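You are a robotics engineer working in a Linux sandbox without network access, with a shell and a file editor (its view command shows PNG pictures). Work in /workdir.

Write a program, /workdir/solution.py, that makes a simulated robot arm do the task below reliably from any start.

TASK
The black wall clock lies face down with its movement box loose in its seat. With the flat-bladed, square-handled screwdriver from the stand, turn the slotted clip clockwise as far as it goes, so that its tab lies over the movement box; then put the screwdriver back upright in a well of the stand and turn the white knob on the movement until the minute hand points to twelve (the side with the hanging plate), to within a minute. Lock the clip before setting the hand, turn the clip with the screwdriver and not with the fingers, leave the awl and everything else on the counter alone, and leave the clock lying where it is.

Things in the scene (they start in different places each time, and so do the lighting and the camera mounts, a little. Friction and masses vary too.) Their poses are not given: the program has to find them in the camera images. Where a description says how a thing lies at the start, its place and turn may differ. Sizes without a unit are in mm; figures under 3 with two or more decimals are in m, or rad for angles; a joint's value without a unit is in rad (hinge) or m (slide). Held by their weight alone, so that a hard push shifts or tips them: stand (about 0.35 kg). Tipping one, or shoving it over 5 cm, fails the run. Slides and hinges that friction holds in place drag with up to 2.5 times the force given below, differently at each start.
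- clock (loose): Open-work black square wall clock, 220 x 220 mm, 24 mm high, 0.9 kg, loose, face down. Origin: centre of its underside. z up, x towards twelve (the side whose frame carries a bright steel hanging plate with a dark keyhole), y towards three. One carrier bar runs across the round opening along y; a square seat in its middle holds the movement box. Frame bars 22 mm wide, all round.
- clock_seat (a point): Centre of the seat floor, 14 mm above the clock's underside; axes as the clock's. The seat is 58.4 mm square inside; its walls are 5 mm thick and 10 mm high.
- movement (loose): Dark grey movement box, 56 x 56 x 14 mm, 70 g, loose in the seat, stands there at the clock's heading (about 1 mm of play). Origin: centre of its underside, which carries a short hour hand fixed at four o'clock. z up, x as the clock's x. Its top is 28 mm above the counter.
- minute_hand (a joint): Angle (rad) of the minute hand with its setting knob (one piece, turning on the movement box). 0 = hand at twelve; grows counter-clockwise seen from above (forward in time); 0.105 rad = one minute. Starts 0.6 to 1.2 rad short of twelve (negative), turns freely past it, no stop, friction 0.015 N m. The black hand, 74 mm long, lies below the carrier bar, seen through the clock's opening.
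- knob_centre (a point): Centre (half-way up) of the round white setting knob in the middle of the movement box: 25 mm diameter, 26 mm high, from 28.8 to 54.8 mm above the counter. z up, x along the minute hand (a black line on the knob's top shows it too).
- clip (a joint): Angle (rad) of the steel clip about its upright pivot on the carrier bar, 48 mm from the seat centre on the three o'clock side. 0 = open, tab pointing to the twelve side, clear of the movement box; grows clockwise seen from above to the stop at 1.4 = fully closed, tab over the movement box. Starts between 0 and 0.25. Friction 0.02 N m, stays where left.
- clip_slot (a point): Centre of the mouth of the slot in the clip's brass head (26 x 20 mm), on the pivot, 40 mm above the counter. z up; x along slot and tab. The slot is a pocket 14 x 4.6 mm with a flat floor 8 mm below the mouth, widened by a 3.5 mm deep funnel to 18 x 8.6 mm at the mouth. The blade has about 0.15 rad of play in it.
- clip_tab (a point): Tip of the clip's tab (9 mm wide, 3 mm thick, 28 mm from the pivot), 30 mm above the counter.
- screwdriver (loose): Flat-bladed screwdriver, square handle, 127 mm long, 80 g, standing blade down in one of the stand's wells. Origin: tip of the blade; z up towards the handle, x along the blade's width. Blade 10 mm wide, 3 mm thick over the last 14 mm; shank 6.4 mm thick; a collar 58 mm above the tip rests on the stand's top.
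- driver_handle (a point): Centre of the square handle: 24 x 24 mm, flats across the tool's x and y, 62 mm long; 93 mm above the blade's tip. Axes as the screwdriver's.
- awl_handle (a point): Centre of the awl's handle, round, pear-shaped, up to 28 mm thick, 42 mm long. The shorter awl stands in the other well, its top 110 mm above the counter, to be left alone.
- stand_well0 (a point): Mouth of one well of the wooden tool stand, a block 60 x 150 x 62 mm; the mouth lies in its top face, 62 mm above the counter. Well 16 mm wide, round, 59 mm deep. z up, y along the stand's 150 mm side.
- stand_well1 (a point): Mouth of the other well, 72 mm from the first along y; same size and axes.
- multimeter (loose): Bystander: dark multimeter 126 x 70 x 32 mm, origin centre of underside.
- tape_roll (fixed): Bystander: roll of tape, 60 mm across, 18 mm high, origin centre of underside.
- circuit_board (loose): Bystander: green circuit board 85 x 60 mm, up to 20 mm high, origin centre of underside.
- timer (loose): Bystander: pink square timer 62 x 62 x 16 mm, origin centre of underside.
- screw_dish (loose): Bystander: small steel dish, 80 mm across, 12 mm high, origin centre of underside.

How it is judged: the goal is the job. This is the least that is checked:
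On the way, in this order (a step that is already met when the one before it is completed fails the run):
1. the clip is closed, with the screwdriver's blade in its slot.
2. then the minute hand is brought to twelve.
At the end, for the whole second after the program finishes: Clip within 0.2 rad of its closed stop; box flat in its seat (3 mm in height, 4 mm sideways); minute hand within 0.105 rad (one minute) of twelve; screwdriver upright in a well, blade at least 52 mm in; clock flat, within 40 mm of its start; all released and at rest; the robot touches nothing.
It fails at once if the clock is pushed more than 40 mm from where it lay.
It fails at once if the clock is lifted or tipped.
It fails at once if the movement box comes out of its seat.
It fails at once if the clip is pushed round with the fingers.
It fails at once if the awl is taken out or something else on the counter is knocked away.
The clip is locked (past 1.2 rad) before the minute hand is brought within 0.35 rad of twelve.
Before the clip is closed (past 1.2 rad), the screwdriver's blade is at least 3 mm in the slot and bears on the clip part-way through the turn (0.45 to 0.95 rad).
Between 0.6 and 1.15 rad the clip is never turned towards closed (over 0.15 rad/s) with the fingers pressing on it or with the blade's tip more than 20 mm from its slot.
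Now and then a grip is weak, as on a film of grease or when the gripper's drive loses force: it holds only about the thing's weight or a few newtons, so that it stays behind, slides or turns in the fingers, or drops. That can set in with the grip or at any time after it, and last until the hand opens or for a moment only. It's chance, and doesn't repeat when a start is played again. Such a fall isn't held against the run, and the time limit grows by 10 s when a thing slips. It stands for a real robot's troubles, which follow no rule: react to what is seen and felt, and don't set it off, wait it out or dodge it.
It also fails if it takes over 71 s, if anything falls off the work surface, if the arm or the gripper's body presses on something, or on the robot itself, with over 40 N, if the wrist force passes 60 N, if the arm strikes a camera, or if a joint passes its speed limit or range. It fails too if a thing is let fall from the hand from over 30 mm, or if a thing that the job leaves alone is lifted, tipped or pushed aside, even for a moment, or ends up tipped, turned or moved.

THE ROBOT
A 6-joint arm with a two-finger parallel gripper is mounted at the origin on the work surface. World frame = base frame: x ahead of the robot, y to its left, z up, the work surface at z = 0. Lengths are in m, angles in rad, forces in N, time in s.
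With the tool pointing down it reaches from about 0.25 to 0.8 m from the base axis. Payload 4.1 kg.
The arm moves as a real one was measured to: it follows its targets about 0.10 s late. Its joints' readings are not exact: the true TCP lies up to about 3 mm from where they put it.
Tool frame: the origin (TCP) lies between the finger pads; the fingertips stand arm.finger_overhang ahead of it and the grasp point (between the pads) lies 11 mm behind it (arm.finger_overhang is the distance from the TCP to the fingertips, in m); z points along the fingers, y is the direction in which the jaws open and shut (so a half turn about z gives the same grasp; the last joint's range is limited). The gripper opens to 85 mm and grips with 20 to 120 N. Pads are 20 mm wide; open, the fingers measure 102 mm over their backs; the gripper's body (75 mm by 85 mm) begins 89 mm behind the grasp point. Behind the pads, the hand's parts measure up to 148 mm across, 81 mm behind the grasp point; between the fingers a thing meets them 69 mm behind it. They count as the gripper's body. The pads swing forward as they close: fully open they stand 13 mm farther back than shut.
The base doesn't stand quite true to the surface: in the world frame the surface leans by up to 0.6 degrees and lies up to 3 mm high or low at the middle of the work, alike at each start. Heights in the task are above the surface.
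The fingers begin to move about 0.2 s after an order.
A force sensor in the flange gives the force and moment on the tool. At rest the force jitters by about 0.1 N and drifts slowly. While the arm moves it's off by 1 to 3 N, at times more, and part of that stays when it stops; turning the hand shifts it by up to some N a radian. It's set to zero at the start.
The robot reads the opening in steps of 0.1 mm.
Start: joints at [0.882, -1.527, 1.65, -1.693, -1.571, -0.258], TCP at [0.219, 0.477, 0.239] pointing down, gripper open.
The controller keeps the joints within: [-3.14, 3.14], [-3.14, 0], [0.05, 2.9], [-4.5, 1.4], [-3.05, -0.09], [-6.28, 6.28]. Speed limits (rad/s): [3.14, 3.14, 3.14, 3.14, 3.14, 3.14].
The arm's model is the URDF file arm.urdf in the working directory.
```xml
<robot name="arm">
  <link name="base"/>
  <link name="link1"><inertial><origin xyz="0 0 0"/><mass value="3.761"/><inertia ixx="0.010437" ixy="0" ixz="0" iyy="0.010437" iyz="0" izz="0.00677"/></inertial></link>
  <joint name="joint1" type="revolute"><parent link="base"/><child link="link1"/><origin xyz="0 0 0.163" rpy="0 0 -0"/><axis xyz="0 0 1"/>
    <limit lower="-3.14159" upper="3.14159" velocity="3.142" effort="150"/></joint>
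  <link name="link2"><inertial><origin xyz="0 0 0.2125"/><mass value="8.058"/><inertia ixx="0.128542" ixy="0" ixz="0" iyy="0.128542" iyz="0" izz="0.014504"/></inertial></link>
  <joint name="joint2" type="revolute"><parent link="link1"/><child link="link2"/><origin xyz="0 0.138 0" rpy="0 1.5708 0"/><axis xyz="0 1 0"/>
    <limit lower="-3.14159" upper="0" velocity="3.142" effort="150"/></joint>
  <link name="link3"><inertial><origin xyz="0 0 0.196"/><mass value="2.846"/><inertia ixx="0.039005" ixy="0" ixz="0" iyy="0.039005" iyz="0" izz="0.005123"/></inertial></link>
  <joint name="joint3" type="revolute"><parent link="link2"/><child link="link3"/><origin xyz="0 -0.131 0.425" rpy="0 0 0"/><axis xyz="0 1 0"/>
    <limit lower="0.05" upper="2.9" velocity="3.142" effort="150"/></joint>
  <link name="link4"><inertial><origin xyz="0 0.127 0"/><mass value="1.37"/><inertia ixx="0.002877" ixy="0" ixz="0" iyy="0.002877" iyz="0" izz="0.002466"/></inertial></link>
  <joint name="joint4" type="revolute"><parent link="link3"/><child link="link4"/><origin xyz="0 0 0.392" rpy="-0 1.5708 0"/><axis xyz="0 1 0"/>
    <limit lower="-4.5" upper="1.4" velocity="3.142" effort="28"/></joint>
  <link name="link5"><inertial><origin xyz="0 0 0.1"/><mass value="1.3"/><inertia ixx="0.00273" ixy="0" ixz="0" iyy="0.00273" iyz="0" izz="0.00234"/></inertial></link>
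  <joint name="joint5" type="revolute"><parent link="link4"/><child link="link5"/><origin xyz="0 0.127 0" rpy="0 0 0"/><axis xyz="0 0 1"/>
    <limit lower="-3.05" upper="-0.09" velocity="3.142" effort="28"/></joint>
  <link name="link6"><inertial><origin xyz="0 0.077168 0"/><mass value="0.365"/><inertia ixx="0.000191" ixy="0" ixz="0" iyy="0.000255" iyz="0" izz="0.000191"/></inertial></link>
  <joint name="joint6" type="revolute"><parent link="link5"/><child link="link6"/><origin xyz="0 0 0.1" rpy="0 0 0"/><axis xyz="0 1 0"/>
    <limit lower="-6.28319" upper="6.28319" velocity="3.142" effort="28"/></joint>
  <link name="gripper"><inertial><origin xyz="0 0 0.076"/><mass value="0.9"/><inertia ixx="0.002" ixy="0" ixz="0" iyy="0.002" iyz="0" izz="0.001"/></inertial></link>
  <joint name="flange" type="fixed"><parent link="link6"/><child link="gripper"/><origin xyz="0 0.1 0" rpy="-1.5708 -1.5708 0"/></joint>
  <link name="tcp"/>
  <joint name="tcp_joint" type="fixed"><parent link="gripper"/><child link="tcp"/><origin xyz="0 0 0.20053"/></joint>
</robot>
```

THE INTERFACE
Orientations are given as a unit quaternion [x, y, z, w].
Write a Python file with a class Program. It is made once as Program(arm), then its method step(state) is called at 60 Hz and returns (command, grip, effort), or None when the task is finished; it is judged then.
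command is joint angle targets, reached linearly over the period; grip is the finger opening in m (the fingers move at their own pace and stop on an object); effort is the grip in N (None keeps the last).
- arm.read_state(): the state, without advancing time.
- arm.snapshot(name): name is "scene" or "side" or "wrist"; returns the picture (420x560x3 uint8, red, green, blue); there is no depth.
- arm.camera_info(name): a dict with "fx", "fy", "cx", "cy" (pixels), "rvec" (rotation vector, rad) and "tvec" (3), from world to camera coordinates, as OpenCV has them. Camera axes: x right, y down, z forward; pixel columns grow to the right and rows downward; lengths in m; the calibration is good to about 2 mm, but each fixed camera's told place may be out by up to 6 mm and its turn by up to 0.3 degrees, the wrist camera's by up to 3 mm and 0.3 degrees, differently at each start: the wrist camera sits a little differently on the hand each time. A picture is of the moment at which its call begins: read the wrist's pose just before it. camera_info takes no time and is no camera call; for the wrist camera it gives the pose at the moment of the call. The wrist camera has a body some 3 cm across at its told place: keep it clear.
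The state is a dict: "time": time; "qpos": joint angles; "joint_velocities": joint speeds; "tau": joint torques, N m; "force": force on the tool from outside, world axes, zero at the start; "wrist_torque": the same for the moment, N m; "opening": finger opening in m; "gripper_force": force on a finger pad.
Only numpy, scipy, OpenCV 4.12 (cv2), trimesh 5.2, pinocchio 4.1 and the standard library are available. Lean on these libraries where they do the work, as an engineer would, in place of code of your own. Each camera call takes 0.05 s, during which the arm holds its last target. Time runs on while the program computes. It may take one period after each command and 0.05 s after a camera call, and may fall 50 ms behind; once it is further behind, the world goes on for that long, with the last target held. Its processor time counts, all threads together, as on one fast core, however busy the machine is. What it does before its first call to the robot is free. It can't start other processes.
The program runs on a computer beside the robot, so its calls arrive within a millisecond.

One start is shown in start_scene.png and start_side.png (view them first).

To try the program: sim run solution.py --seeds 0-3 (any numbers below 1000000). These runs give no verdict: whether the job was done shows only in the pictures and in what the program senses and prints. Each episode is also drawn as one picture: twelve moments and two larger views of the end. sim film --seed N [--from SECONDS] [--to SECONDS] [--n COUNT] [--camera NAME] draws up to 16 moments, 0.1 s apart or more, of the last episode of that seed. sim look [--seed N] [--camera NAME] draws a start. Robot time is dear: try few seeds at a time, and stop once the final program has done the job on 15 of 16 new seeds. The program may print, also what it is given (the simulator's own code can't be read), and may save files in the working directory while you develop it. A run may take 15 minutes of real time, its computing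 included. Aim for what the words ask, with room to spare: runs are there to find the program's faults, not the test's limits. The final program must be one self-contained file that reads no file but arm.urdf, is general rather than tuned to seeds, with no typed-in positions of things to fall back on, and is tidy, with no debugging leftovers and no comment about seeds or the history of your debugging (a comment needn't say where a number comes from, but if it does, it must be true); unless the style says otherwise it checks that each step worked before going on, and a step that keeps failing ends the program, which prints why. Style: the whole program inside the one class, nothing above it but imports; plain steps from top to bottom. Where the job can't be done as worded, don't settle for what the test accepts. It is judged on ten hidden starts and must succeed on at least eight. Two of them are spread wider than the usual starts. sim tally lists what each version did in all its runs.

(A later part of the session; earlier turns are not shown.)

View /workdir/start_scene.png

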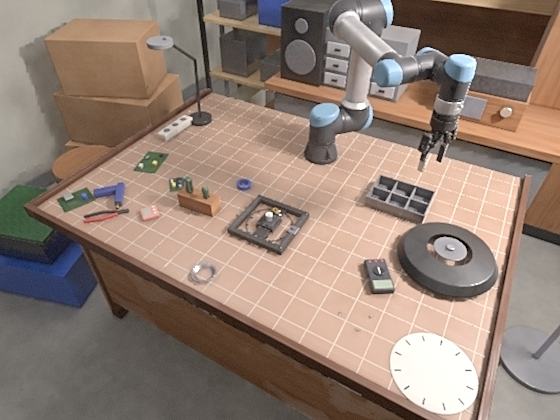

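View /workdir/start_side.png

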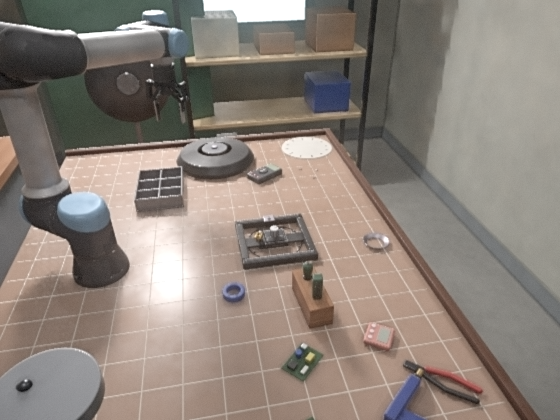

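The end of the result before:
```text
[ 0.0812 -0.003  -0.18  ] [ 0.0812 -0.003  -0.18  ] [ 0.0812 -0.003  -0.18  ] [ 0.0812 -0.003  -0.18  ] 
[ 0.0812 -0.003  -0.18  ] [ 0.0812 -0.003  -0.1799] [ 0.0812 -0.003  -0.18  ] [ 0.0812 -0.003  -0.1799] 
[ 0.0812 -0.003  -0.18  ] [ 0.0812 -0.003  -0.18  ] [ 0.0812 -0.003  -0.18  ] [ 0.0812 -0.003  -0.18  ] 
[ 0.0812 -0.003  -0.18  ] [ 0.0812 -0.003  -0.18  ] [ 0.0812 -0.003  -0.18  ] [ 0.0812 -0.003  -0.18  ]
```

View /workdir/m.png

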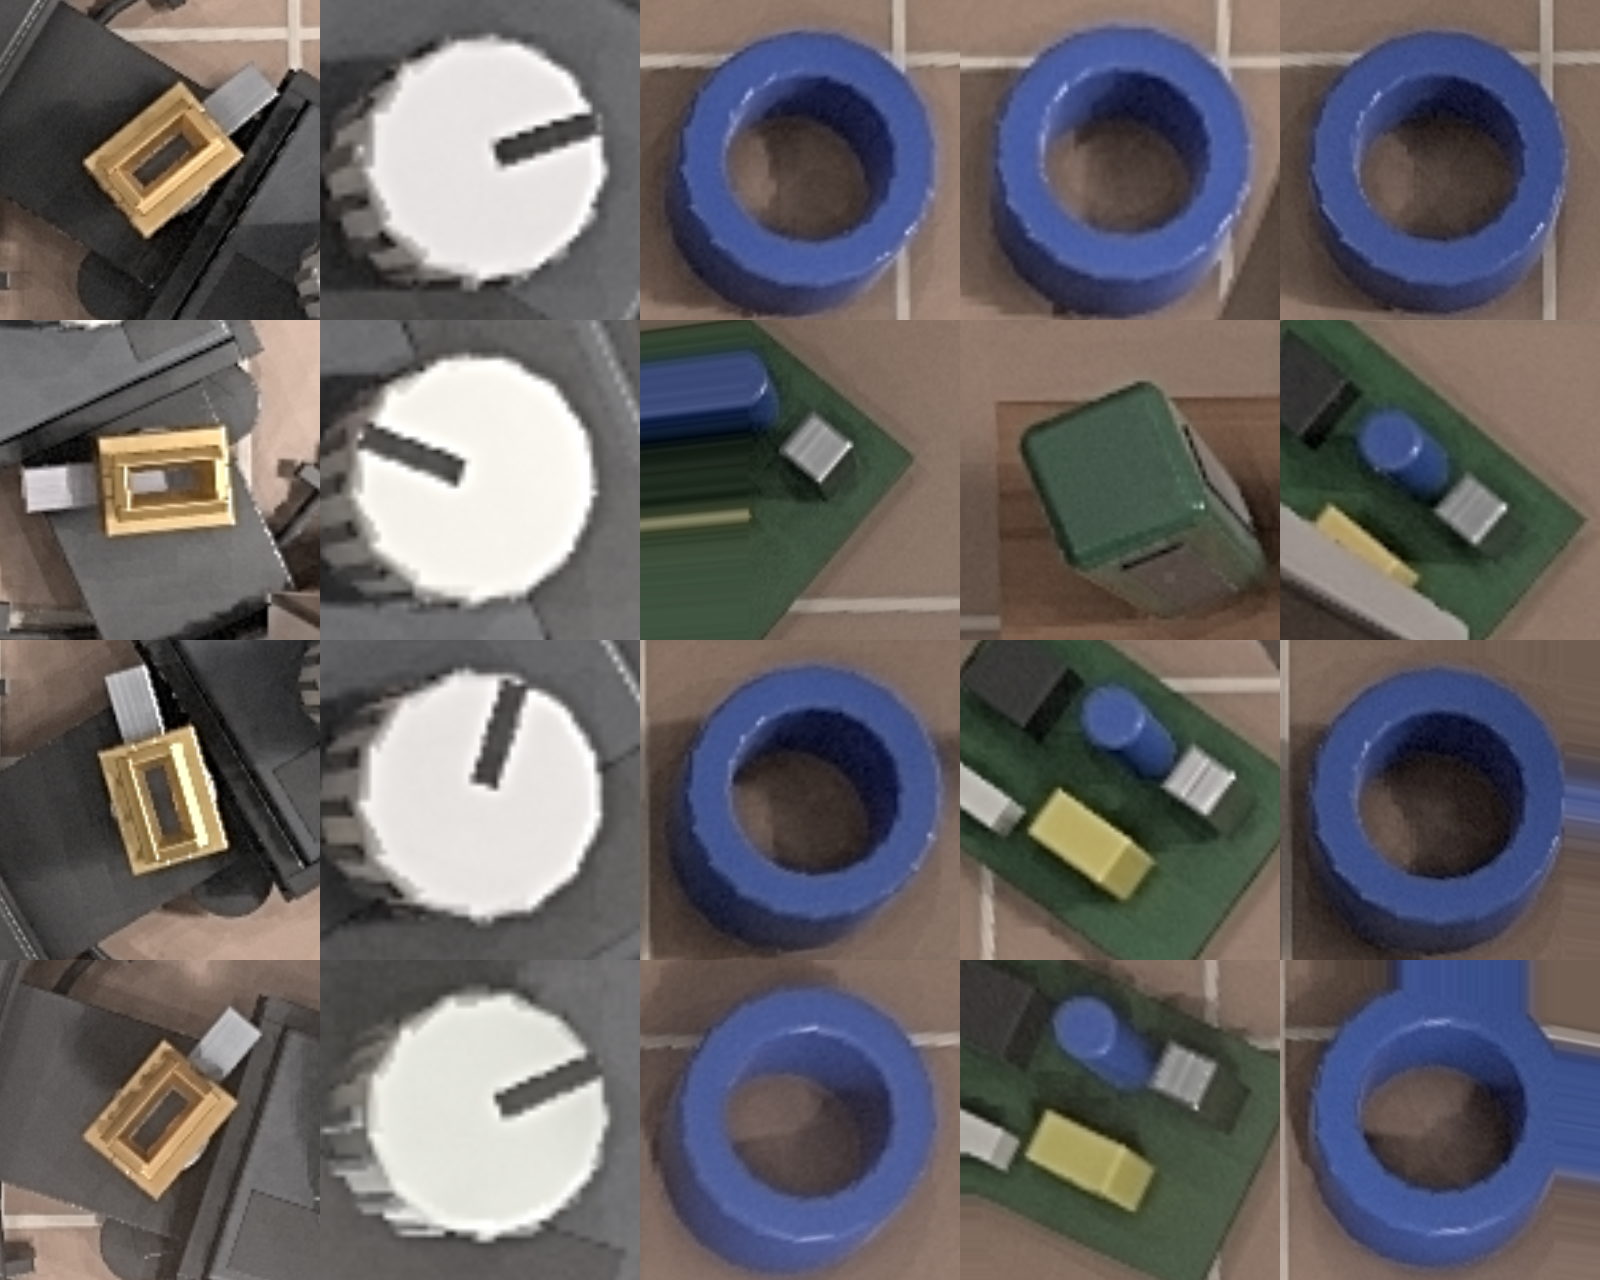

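```bash
cd /workdir; cat > dev/vision.txt <<'E'
    # ------------------------------------------------------------------ finding things

    def rough_places(self, view):
        """Where the clock and the stand lie, to a centimetre or two, from a fixed camera."""
        grid = self.grid([0.5, 0.0, 0.016], 0.45, 0.004, half_y=0.8)
        radius = np.hypot(grid[..., 0], grid[..., 1])
        reach = (radius > 0.25) & (radius < 0.83) & (grid[..., 0] > 0.2)
        clock, clock_score = self.match_clock(view, grid, reach)
        grid[..., 2] = self.STAND_TOP / 2
        wood = cv2.GaussianBlur(self.sample(view, self.woodiness(view, grid[reach]), grid), (0, 0), 7) * reach
        self.require(clock_score > 0.4, "the clock is not to be seen")
        self.require(wood.max() > 0.3, "the stand is not to be seen")
        return clock, grid[np.unravel_index(wood.argmax(), wood.shape)]

    def match_clock(self, view, grid, allowed):
        """Best place for a dark square frame with a light counter in and around it."""
        red = self.sample(view, view.red, grid)
        dark = np.clip((0.85 - red / np.median(red[allowed])) / 0.3, 0, 1)

        def frame(x, y):
            d = np.maximum(abs(x), abs(y))
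            return [(1, (d > 0.088) & (d < 0.11)), (-0.6, (d > 0.12) & (d < 0.135)), (-0.4, (d > 0.05) & (d < 0.08))]

        return self.match(dark, grid, frame, 0.19, np.arange(0, np.pi / 2, np.pi / 48), allowed)

    def find_frame(self, view, guess):
        """Pose of the clock's frame, from its outer edges."""
        pose, support = self.fit(view, np.minimum(view.red, 170), self.rectangle(0.22, 0.22), guess, 0.012)
        self.require(support > 0.3, "the clock's frame is not where it was expected")
        return pose

    def find_knob(self, view, near):
        """Centre of the knob's top and the direction of the black line on it."""
        white = view.image.min(axis=2)
        grid = self.grid(near, 0.05, 0.001)

        def disc(x, y):
            r = np.hypot(x, y)
            return [(1, r < 0.012), (-1, (r > 0.015) & (r < 0.021))]

        pose, _ = self.match(self.sample(view, white, grid), grid, disc, 0.022, [0.0])
        normals = self.heading(np.arange(0, 2 * np.pi, np.pi / 36))[:, :2]
        pose, support = self.fit(view, white**2, (0.0125 * normals, normals), pose, 0.003)
        self.require(support > 0.5, "the knob is not to be seen")
        angles = np.arange(0, 2 * np.pi, np.pi / 360)
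        radii = np.linspace(0.005, 0.0105, 12)
        ring = self.sample(view, white, pose[:3] + radii[:, None, None] * self.heading(angles))
        ink = np.clip(0.85 - ring / np.median(ring), 0, 0.45)
        rough = angles[ink.sum(axis=0).argmax()]
        off = self.wrap(angles - rough)
        ink = ink * (abs(off) < 0.6) * radii[:, None] ** 3
        self.require(ink.any(), "the line on the knob is not to be seen")
        pose[3] = rough + (ink * off).sum() / ink.sum()
        return pose

    def find_clip(self, view, near, yaws, within=0.025):
        """Pose of the mouth of the slot in the brass head; its heading lies among the given yaws."""
        brass = np.clip((view.green - view.blue) / (view.green + 20) - 0.17, 0, 0.12) / 0.12
        grid = self.grid(near, within, 0.0007)
        pose, score = self.match(self.sample(view, brass, grid), grid, self.block(0.026, 0.02, 0.003), 0.022, yaws)
        self.require(score > 0.25, "the clip is not to be seen")
        warm = np.clip(1.3 * view.red - view.blue, 0, 110)
        return self.fit(view, warm, self.rectangle(0.026, 0.02), pose, 0.0025)[0]

    def find_stand(self, view, near):
        """Pose of the stand's top face, x along its long side."""
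        grid = self.grid(near, 0.13, 0.002)
        wood = self.woodiness(view, grid.reshape(-1, 3))
        pose, score = self.match(self.sample(view, wood, grid), grid, self.block(0.15, 0.06, 0.012), 0.1,
                                 np.arange(0, np.pi, np.pi / 60))
        self.require(score > 0.3, "the stand is not where it was expected")
        return self.fit(view, self.saturation(view), self.rectangle(0.15, 0.06), pose, 0.006)[0]

    def find_handle(self, view, near):
        """Pose of the top of the upright square handle, and how well a green square fits there."""
        green = self.greenness(view)
        grid = self.grid(near, 0.032, 0.0007)
        inner = np.linalg.norm(grid - near[:3], axis=-1) < 0.014
        pose, score = self.match(self.sample(view, green, grid), grid, self.block(0.024, 0.024, 0.003), 0.022,
                                 np.arange(0, np.pi / 2, np.pi / 48), inner)
        return self.fit(view, green, self.rectangle(0.024, 0.024), pose, 0.003)[0], score

    @staticmethod
    def saturation(view):
        return (view.red - view.blue) / (view.red + 10)

    def woodiness(self, view, counter):
        """0..1: brown, and more saturated than most of the given points on the counter."""
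        saturation = self.saturation(view)
        usual = np.median(self.sample(view, saturation, counter[None, ::11]))
        brown = (view.green < 0.85 * view.red) & (view.green > 1.1 * view.blue)
        return np.clip((saturation - usual - 0.05) / 0.06, 0, 1) * brown

    @staticmethod
    def greenness(view):
        """0..1: the green of the tools' handles."""
        return np.clip((view.green - view.red) / (view.green + 15) / 0.2, 0, 1) * (view.green > 0.9 * view.blue)

    # ------------------------------------------------------------------ picture tools

    def picture(self, name):
        """A picture with its camera's pose; the wrist camera's is corrected by the measured mount error."""
        hand_at, hand_axes = self.forward(self.arm.read_state()["qpos"])
        info = self.arm.camera_info(name)
        image = self.arm.snapshot(name).astype(np.float32)
        axes = Rotation.from_rotvec(np.ravel(info["rvec"])).as_matrix().T
        eye = -axes @ np.ravel(info["tvec"])
        if name == "wrist":
            eye += hand_axes @ self.mount_error
        red, green, blue = cv2.split(image)
        return SimpleNamespace(image=image, red=red, green=green, blue=blue, eye=eye, axes=axes,
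                               focal=np.array([info["fx"], info["fy"]]), centre=np.array([info["cx"], info["cy"]]),
                               hand_at=hand_at, hand_axes=hand_axes)

    @staticmethod
    def sample(view, channel, points):
        """The channel's values at a two-dimensional array of world points."""
        seen = (points - view.eye) @ view.axes
        pixels = seen[..., :2] / seen[..., 2:] * view.focal + view.centre
        return cv2.remap(channel.astype(np.float32, copy=False), pixels.astype(np.float32), None,
                         cv2.INTER_LINEAR, borderMode=cv2.BORDER_REPLICATE)

    @staticmethod
    def grid(centre, half, pitch, half_y=None):
        """A level grid of world points around a centre."""
        half_y = half_y or half
        x, y = np.meshgrid(np.arange(-half, half, pitch), np.arange(-half_y, half_y, pitch), indexing="ij")
        return np.stack([x, y, 0 * x], axis=-1) + centre[:3]

    @staticmethod
    def match(values, grid, shape, size, yaws, allowed=True):
        """Best pose and score of a shape, given as weighted regions, on a grid of values."""
        pitch = grid[1, 0, 0] - grid[0, 0, 0]
        ticks = np.arange(-round(size / pitch), round(size / pitch) + 1) * pitch
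        x, y = np.meshgrid(ticks, ticks, indexing="ij")
        found = []
        for yaw in yaws:
            c, s = np.cos(yaw), np.sin(yaw)
            kernel = sum(weight * part / part.sum() for weight, part in shape(c * x + s * y, c * y - s * x))
            score = cv2.filter2D(values, -1, kernel.astype(np.float32), borderType=cv2.BORDER_REPLICATE) * allowed
            best = np.unravel_index(score.argmax(), score.shape)
            found.append((np.r_[grid[best], yaw], score[best]))
        return max(found, key=lambda item: item[1])

    @staticmethod
    def block(length, width, rim):
        """For match: a filled rectangle with an empty rim."""
        def shape(x, y):
            d = np.maximum(abs(x) - length / 2, abs(y) - width / 2)
            return [(1, d < 0), (-1, (d >= 0) & (d < rim))]
        return shape

    @staticmethod
    def rectangle(length, width):
        """For fit: points and outward normals along a rectangle's sides, short of the corners."""
        normals = np.repeat([[1.0, 0], [0, 1], [-1, 0], [0, -1]], 30, axis=0)
        along = np.tile(np.linspace(-0.8, 0.8, 30), 4)[:, None] * normals[:, ::-1]
        return (normals + along) * [length / 2, width / 2], normals

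    def fit(self, view, channel, outline, pose, reach):
        """Pull a level outline onto the edges where the channel falls outwards: pose, share of it seen."""
        pose = np.array(pose, float)
        pixel = np.linalg.norm(pose[:3] - view.eye) / view.focal[0]
        for span in (reach, max(reach / 2, 4 * pixel), 4 * pixel):
            turn = Rotation.from_euler("z", pose[3]).as_matrix()[:, :2]
            points, normals = outline[0] @ turn.T, outline[1] @ turn.T
            steps = np.arange(-span, span, pixel / 8)
            lines = self.sample(view, channel, pose[:3] + points[:, None] + steps[:, None] * normals[:, None])
            fall = -gaussian_filter1d(lines, 6, axis=1, order=1, mode="nearest")
            shift, strength = steps[fall.argmax(axis=1)], fall.max(axis=1)
            clear = strength > 0.35 * np.percentile(strength, 80)
            if clear.sum() < 12:
                return pose, 0.0
            # Unknowns: shift in x and y, turn, and an even growth of the outline.
            size = np.linalg.norm(points, axis=1).max()
            rows = np.c_[normals[:, :2], np.cross(points, normals)[:, 2] / size, np.ones(len(points))][clear]
            wanted = shift[clear] / pixel
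            result = least_squares(lambda u: np.r_[rows @ u - wanted, 0.01 * u], np.zeros(4), loss="cauchy", f_scale=0.5)
            pose[[0, 1, 3]] += result.x[:3] * pixel / [1, 1, size]
        return pose, (abs(result.fun[:-4]) < 1).sum() / len(points)

    @staticmethod
    def heading(yaw):
        return np.stack([np.cos(yaw), np.sin(yaw), np.zeros_like(yaw)], axis=-1)

    @staticmethod
    def wrap(angle, period=2 * np.pi):
        return (angle + period / 2) % period - period / 2

    @staticmethod
    def require(condition, reason):
        if not condition:
            raise RuntimeError(reason)
E
cat > dev/t3.py <<'E'
import glob,pickle,time
exec('''
from types import SimpleNamespace
import cv2,numpy as np
from scipy.ndimage import gaussian_filter1d
from scipy.optimize import least_squares
from scipy.spatial.transform import Rotation
class Program:
    STAND_TOP=.062
'''+open('dev/vision.txt').read())
np.set_printoptions(precision=4,suppress=True,linewidth=200)
P=Program()
def cv(v):
    im=v['img'].astype('f4');r,g,b=cv2.split(im)
    return SimpleNamespace(image=im,red=r,green=g,blue=b,eye=-v['R'].T@v['t'],axes=v['R'].T,focal=v['f'],centre=v['c'],hand_at=v['hand'][0],hand_axes=v['hand'][1])
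for f in sorted(glob.glob('data/p1*')):
    d=pickle.load(open(f,'rb'))
    ck,st=P.rough_places(cv(d['scene']));print('\n',ck,st)
    V=[cv(v) for v in d['clock']];S=[cv(v) for v in d['stand']]
    K=[P.find_knob(v,np.r_[ck[:2],.0548]) for v in V]
    def res(u):
        o=[]
        for v,k in zip(V,K):
            e=v.eye+v.hand_axes[:,:2]@u[3:];r=k[:3]-v.eye
            o+=list((e+r*(u[2]-e[2])/r[2]-u[:3])[:2]*1e3)
        return o
    r=least_squares(res,np.r_[K[0][:3],0,0]);print(r.x,r.fun)
    for v in V+S:v.eye=v.eye+v.hand_axes[:,:2]@r.x[3:]
    z0=r.x[2]-.0548
    for v in V:
        t=time.time()
        k=P.find_knob(v,r.x[:3]);fr=P.find_frame(v,np.r_[k[:2],z0+.023,ck[3]])
        c=P.find_clip(v,np.r_[k[:2],z0+.04],np.arange(0,np.pi,.1),.07)
        print(k,fr,c,np.linalg.norm(c[:2]-fr[:2]).round(4),round(time.time()-t,2))
    for v in S:
        s=P.find_stand(v,np.r_[st[:2],.062+z0]);print('stand',s,end=' ')
        for sg in(-1,1):
            w=s[:3]+sg*.036*P.heading(s[3]);h,sc=P.find_handle(v,w+[0,0,.069]);print((h[:2]-w[:2])*1e3,h[3].round(3),sc.round(2),end=' | ')
        print()
E
python3 dev/t3.py
```

```text

 [0.638  0.1    0.016  0.9817] [ 0.606 -0.172  0.031]
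[ 0.6286  0.0937  0.0444  0.0047 -0.0006] [-0.0334  0.0104  0.0231 -0.0438  0.1229 -0.0234 -0.1126  0.0569]
[0.6286 0.0937 0.0444 1.9223] [0.6292 0.0917 0.0126 1.0199] [0.6034 0.0535 0.0296 2.2525] 0.0461 0.08
[0.6287 0.0937 0.0444 1.9404] [0.6269 0.0948 0.0126 1.0158] [0.6046 0.0521 0.0296 2.267 ] 0.0482 0.08
[0.6287 0.0937 0.0444 1.9035] [0.6277 0.091  0.0126 1.0191] [0.6036 0.0511 0.0296 2.2649] 0.0467 0.08
[0.6285 0.0938 0.0444 1.9019] [0.6272 0.0942 0.0126 1.02  ] [0.6034 0.0511 0.0296 2.2643] 0.0492 0.08
stand [ 0.5777 -0.2637  0.0516  1.3387] [-32. -32.] 0.0 0.0 | [ -0.5121 -13.817 ] 1.188 0.23 | 
stand [ 0.5885 -0.2184  0.0516  1.3414] [6.9525 9.3733] 0.143 0.58 | [0.0785 2.2132] 1.442 0.82 | 
stand [ 0.5873 -0.2174  0.0516  1.3342] [ 1.5809 14.0573] 0.347 0.61 | [-1.0632  2.3977] 1.438 0.82 | 

 [0.498  0.2    0.016  0.3927] [ 0.57  -0.288  0.031]
[ 0.488   0.2065  0.0595 -0.0012  0.0006] [-0.022  -0.0461  0.0682  0.0242  0.1316 -0.1368 -0.1778  0.1588]
Traceback (most recent call last):
  File "/workdir/dev/t3.py", line 32, in <module>
    k=P.find_knob(v,r.x[:3]);fr=P.find_frame(v,np.r_[k[:2],z0+.023,ck[3]])
                                ~~~~~~~~~~~~^^^^^^^^^^^^^^^^^^^^^^^^^^^^^^
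  File "<string>", line 37, in find_frame
  File "<string>", line 201, in require
RuntimeError: the clock's frame is not where it was expected
```

```bash
cd /workdir; sed -i 's/view, np.minimum(view.red, 170)/view, -np.minimum(view.red, 170)/' dev/vision.txt
python3 - <<'E'
s=open('dev/t3.py').read()
s=s.replace("        return o\n","        return o+[(u[2]-.0548)*1e3]\n")
s=s.replace("        print()\n","""        print()
        g=P.grid(s,.1,.0005);im=P.sample(v,v.image,g);pts=P.rectangle(.15,.06)[0]@Rotation.from_euler('z',s[3]).as_matrix()[:2,:2].T/.0005+200
        for p in pts:cv2.circle(im,(int(p[1]),int(p[0])),1,(0,255,0))
        O.append(im)
    O.append(np.repeat(P.sample(v,P.saturation(v),g)[...,None],3,2)*400)
cv2.imwrite('m.png',np.vstack([np.hstack(O[i:i+4]) for i in range(0,16,4)])[...,::-1].clip(0,255).astype('u1'))
""").replace("P=Program()","P=Program();O=[]")
open('dev/t3.py','w').write(s)
E
python3 dev/t3.py
```

View /workdir/m.png

```text

 [0.638  0.1    0.016  0.9817] [ 0.606 -0.172  0.031]
[ 0.629   0.0941  0.0548  0.002  -0.0005] [-0.0838  0.0346  0.0492 -0.1184  0.0452 -0.1773 -0.0106  0.2611 -0.0088]
[0.6289 0.0941 0.0548 1.9207] [0.6298 0.0934 0.023  1.0187] [0.6045 0.0549 0.04   2.2543] 0.0461 0.1
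[0.629  0.0939 0.0548 1.938 ] [0.63   0.0934 0.023  1.0193] [0.6056 0.0536 0.04   2.2634] 0.0467 0.09
[0.629  0.0939 0.0548 1.9046] [0.6297 0.0931 0.023  1.0206] [0.6047 0.0527 0.04   2.2649] 0.0475 0.1
[0.629  0.0943 0.0548 1.901 ] [0.6298 0.0938 0.023  1.0208] [0.6049 0.0536 0.04   2.2651] 0.0472 0.1
stand [ 0.5784 -0.2603  0.062   1.339 ] [-32. -32.] 0.0 0.0 | [ -3.147  -20.1796] 1.291 0.24 | 
stand [ 0.5879 -0.2167  0.062   1.3269] [ 8.2283 11.2055] 1.618 0.53 | [-0.1445  1.0597] 1.442 0.75 | 
stand [ 0.5874 -0.2178  0.062   1.3353] [ 3.396  16.8274] 0.938 0.47 | [-0.5948  2.4418] 1.435 0.76 | 

 [0.498  0.2    0.016  0.3927] [ 0.57  -0.288  0.031]
[0.4878 0.2066 0.0548 0.     0.0006] [-0.0077 -0.0587  0.0664  0.051   0.1693 -0.0948 -0.228   0.1025  0.0021]
[0.4878 0.2065 0.0548 4.3701] [0.4884 0.206  0.023  0.4262] [0.531  0.2269 0.04   1.6536] 0.0475 0.09
[0.4879 0.2066 0.0548 4.3284] [0.4889 0.2062 0.023  0.4254] [0.532  0.2258 0.04   1.66  ] 0.0473 0.09
[0.488  0.2065 0.0548 4.3403] [0.4892 0.2059 0.023  0.4256] [0.5314 0.2252 0.04   1.6609] 0.0464 0.09
[0.4876 0.2067 0.0548 4.3336] [0.4891 0.206  0.023  0.4274] [0.5308 0.2254 0.04   1.6641] 0.046 0.09
stand [ 0.5622 -0.3159  0.062   1.596 ] [-0.532   1.0243] 0.395 0.7 | [ 1.0512 -6.0488] 0.596 0.45 | 
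stand [ 0.5611 -0.3162  0.062   1.5939] [0.814  2.2292] 0.402 0.78 | [ 6.1177 -0.6851] 0.609 0.47 | 
stand [ 0.561  -0.3171  0.062   1.5954] [-0.018   3.1524] 0.378 0.77 | [0.7817 4.4485] 0.563 0.48 | 

 [0.462  0.08   0.016  0.5236] [ 0.202 -0.8    0.031]
[0.4648 0.0798 0.0548 0.0017 0.    ] [-0.0722 -0.0522  0.1244 -0.02    0.1747 -0.1615 -0.2269  0.2337 -0.0059]
[0.4648 0.0797 0.0548 2.913 ] [0.4653 0.079  0.023  0.5355] [0.489  0.0394 0.04   0.2779] 0.0462 0.09
[0.465  0.0798 0.0548 2.901 ] [0.466  0.0792 0.023  0.5355] [0.4899 0.0391 0.04   0.2825] 0.0467 0.09
[0.465  0.0796 0.0548 2.8517] [0.4664 0.0789 0.023  0.5398] [0.4894 0.0382 0.04   0.2851] 0.0468 0.09
[0.4646 0.08   0.0548 2.8562] [0.4662 0.0793 0.023  0.541 ] [0.4888 0.0389 0.04   0.2849] 0.0463 0.09
Traceback (most recent call last):
  File "/workdir/dev/t3.py", line 36, in <module>
    s=P.find_stand(v,np.r_[st[:2],.062+z0]);print('stand',s,end=' ')
  File "<string>", line 79, in find_stand
  File "<string>", line 201, in require
RuntimeError: the stand is not where it was expected
```

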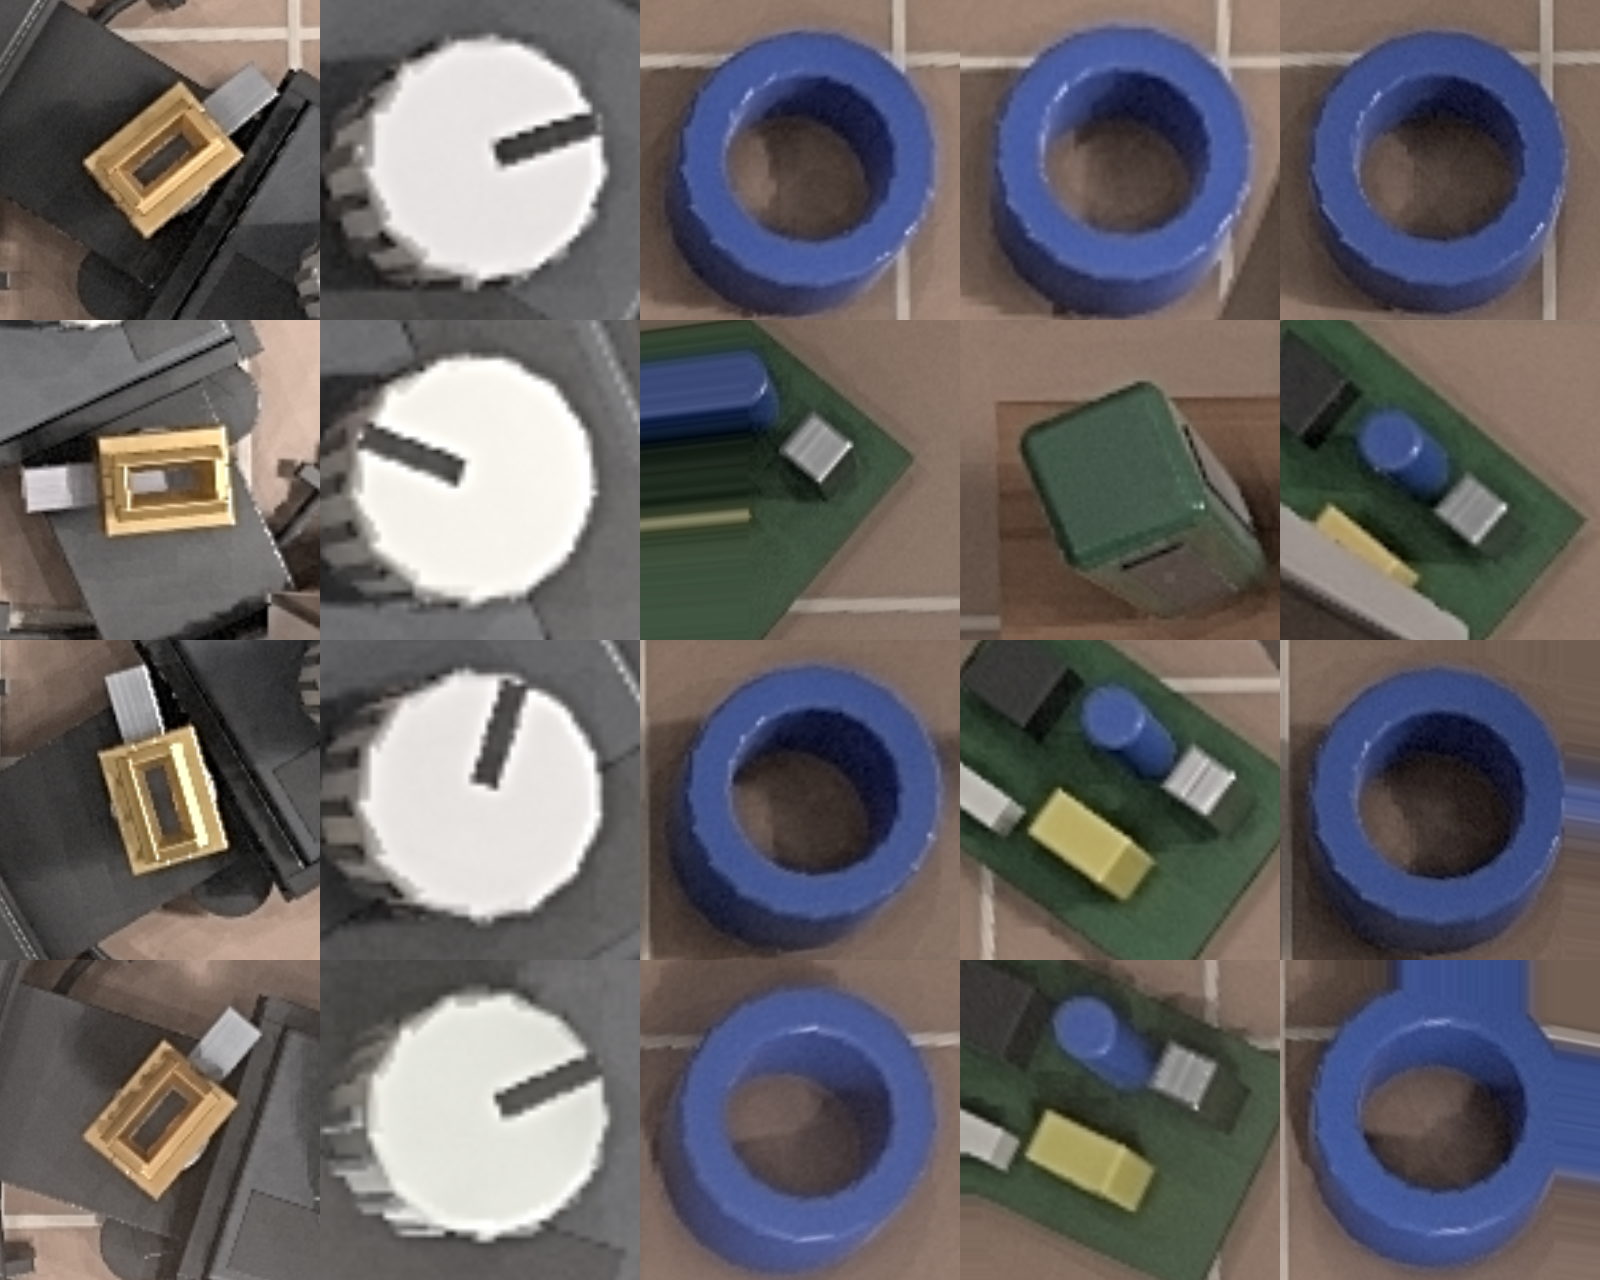

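```bash
cd /workdir; python3 - <<'E'
s=open('dev/vision.txt').read()
a=s.index("        grid[..., 2] = self.STAND_TOP / 2");b=s.index("    def match_clock")
s=s[:a]+'''        self.require(clock_score > 0.4, "the clock is not to be seen")

        # The stand is an island of wood with green handles above it.
        def island(x, y):
            r = np.hypot(x, y)
            return [(1, r < 0.06), (-1.5, (r > 0.11) & (r < 0.14))]

        grid[..., 2] = 0.1
        handles = cv2.blur(self.sample(view, self.greenness(view), grid), (35, 35)) > 0.01
        grid[..., 2] = self.STAND_TOP / 2
        wood = self.sample(view, self.woodiness(view, grid[reach]), grid)
        stand, stand_score = self.match(wood, grid, island, 0.14, [0.0], reach & handles)
        self.require(stand_score > 0.25, "the stand is not to be seen")
        return clock, stand

'''+s[b:]
open('dev/vision.txt','w').write(s)
s=open('dev/t3.py').read()
s=s.replace("    for v in S:\n","""    g=P.grid(c,.02,.0001);pts=P.rectangle(.026,.02)[0]@Rotation.from_euler('z',c[3]).as_matrix()[:2,:2].T/.0001+200
    for im in (P.sample(v,v.image,g),np.repeat(P.sample(v,np.clip(1.3*v.red-v.blue,0,110),g)[...,None],3,2)*2):
        for p in pts:cv2.circle(im,(int(p[1]),int(p[0])),1,(0,255,0))
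        O.append(im)
    for v in S[1:2]:\n""")
open('dev/t3.py','w').write(s)
E
python3 dev/t3.py | grep -E "stand|^ "
```

View /workdir/m.png

```text
 [0.638  0.1    0.016  0.9817] [ 0.598 -0.188  0.031  0.   ]
stand [ 0.5879 -0.2167  0.062   1.3269] [ 8.2283 11.2055] 1.618 0.53 | [-0.1445  1.0597] 1.442 0.75 | 
 [0.498  0.2    0.016  0.3927] [ 0.566 -0.312  0.031  0.   ]
stand [ 0.5611 -0.3162  0.062   1.5939] [0.814  2.2292] 0.402 0.78 | [ 6.1177 -0.6851] 0.609 0.47 | 
 [0.462  0.08   0.016  0.5236] [ 0.634 -0.22   0.031  0.   ]
stand [ 0.624  -0.2563  0.062   1.2334] [7.2754 9.2165] 0.452 0.46 | [0.2212 0.4589] 0.985 0.76 | 
 [0.654  0.256  0.016  1.2435] [ 0.606 -0.152  0.031  0.   ]
stand [ 0.5994 -0.1656  0.062   1.6136] [1.1574 2.589 ] 0.005 0.57 | [ 7.7952 -0.2562] 0.571 0.25 |
```

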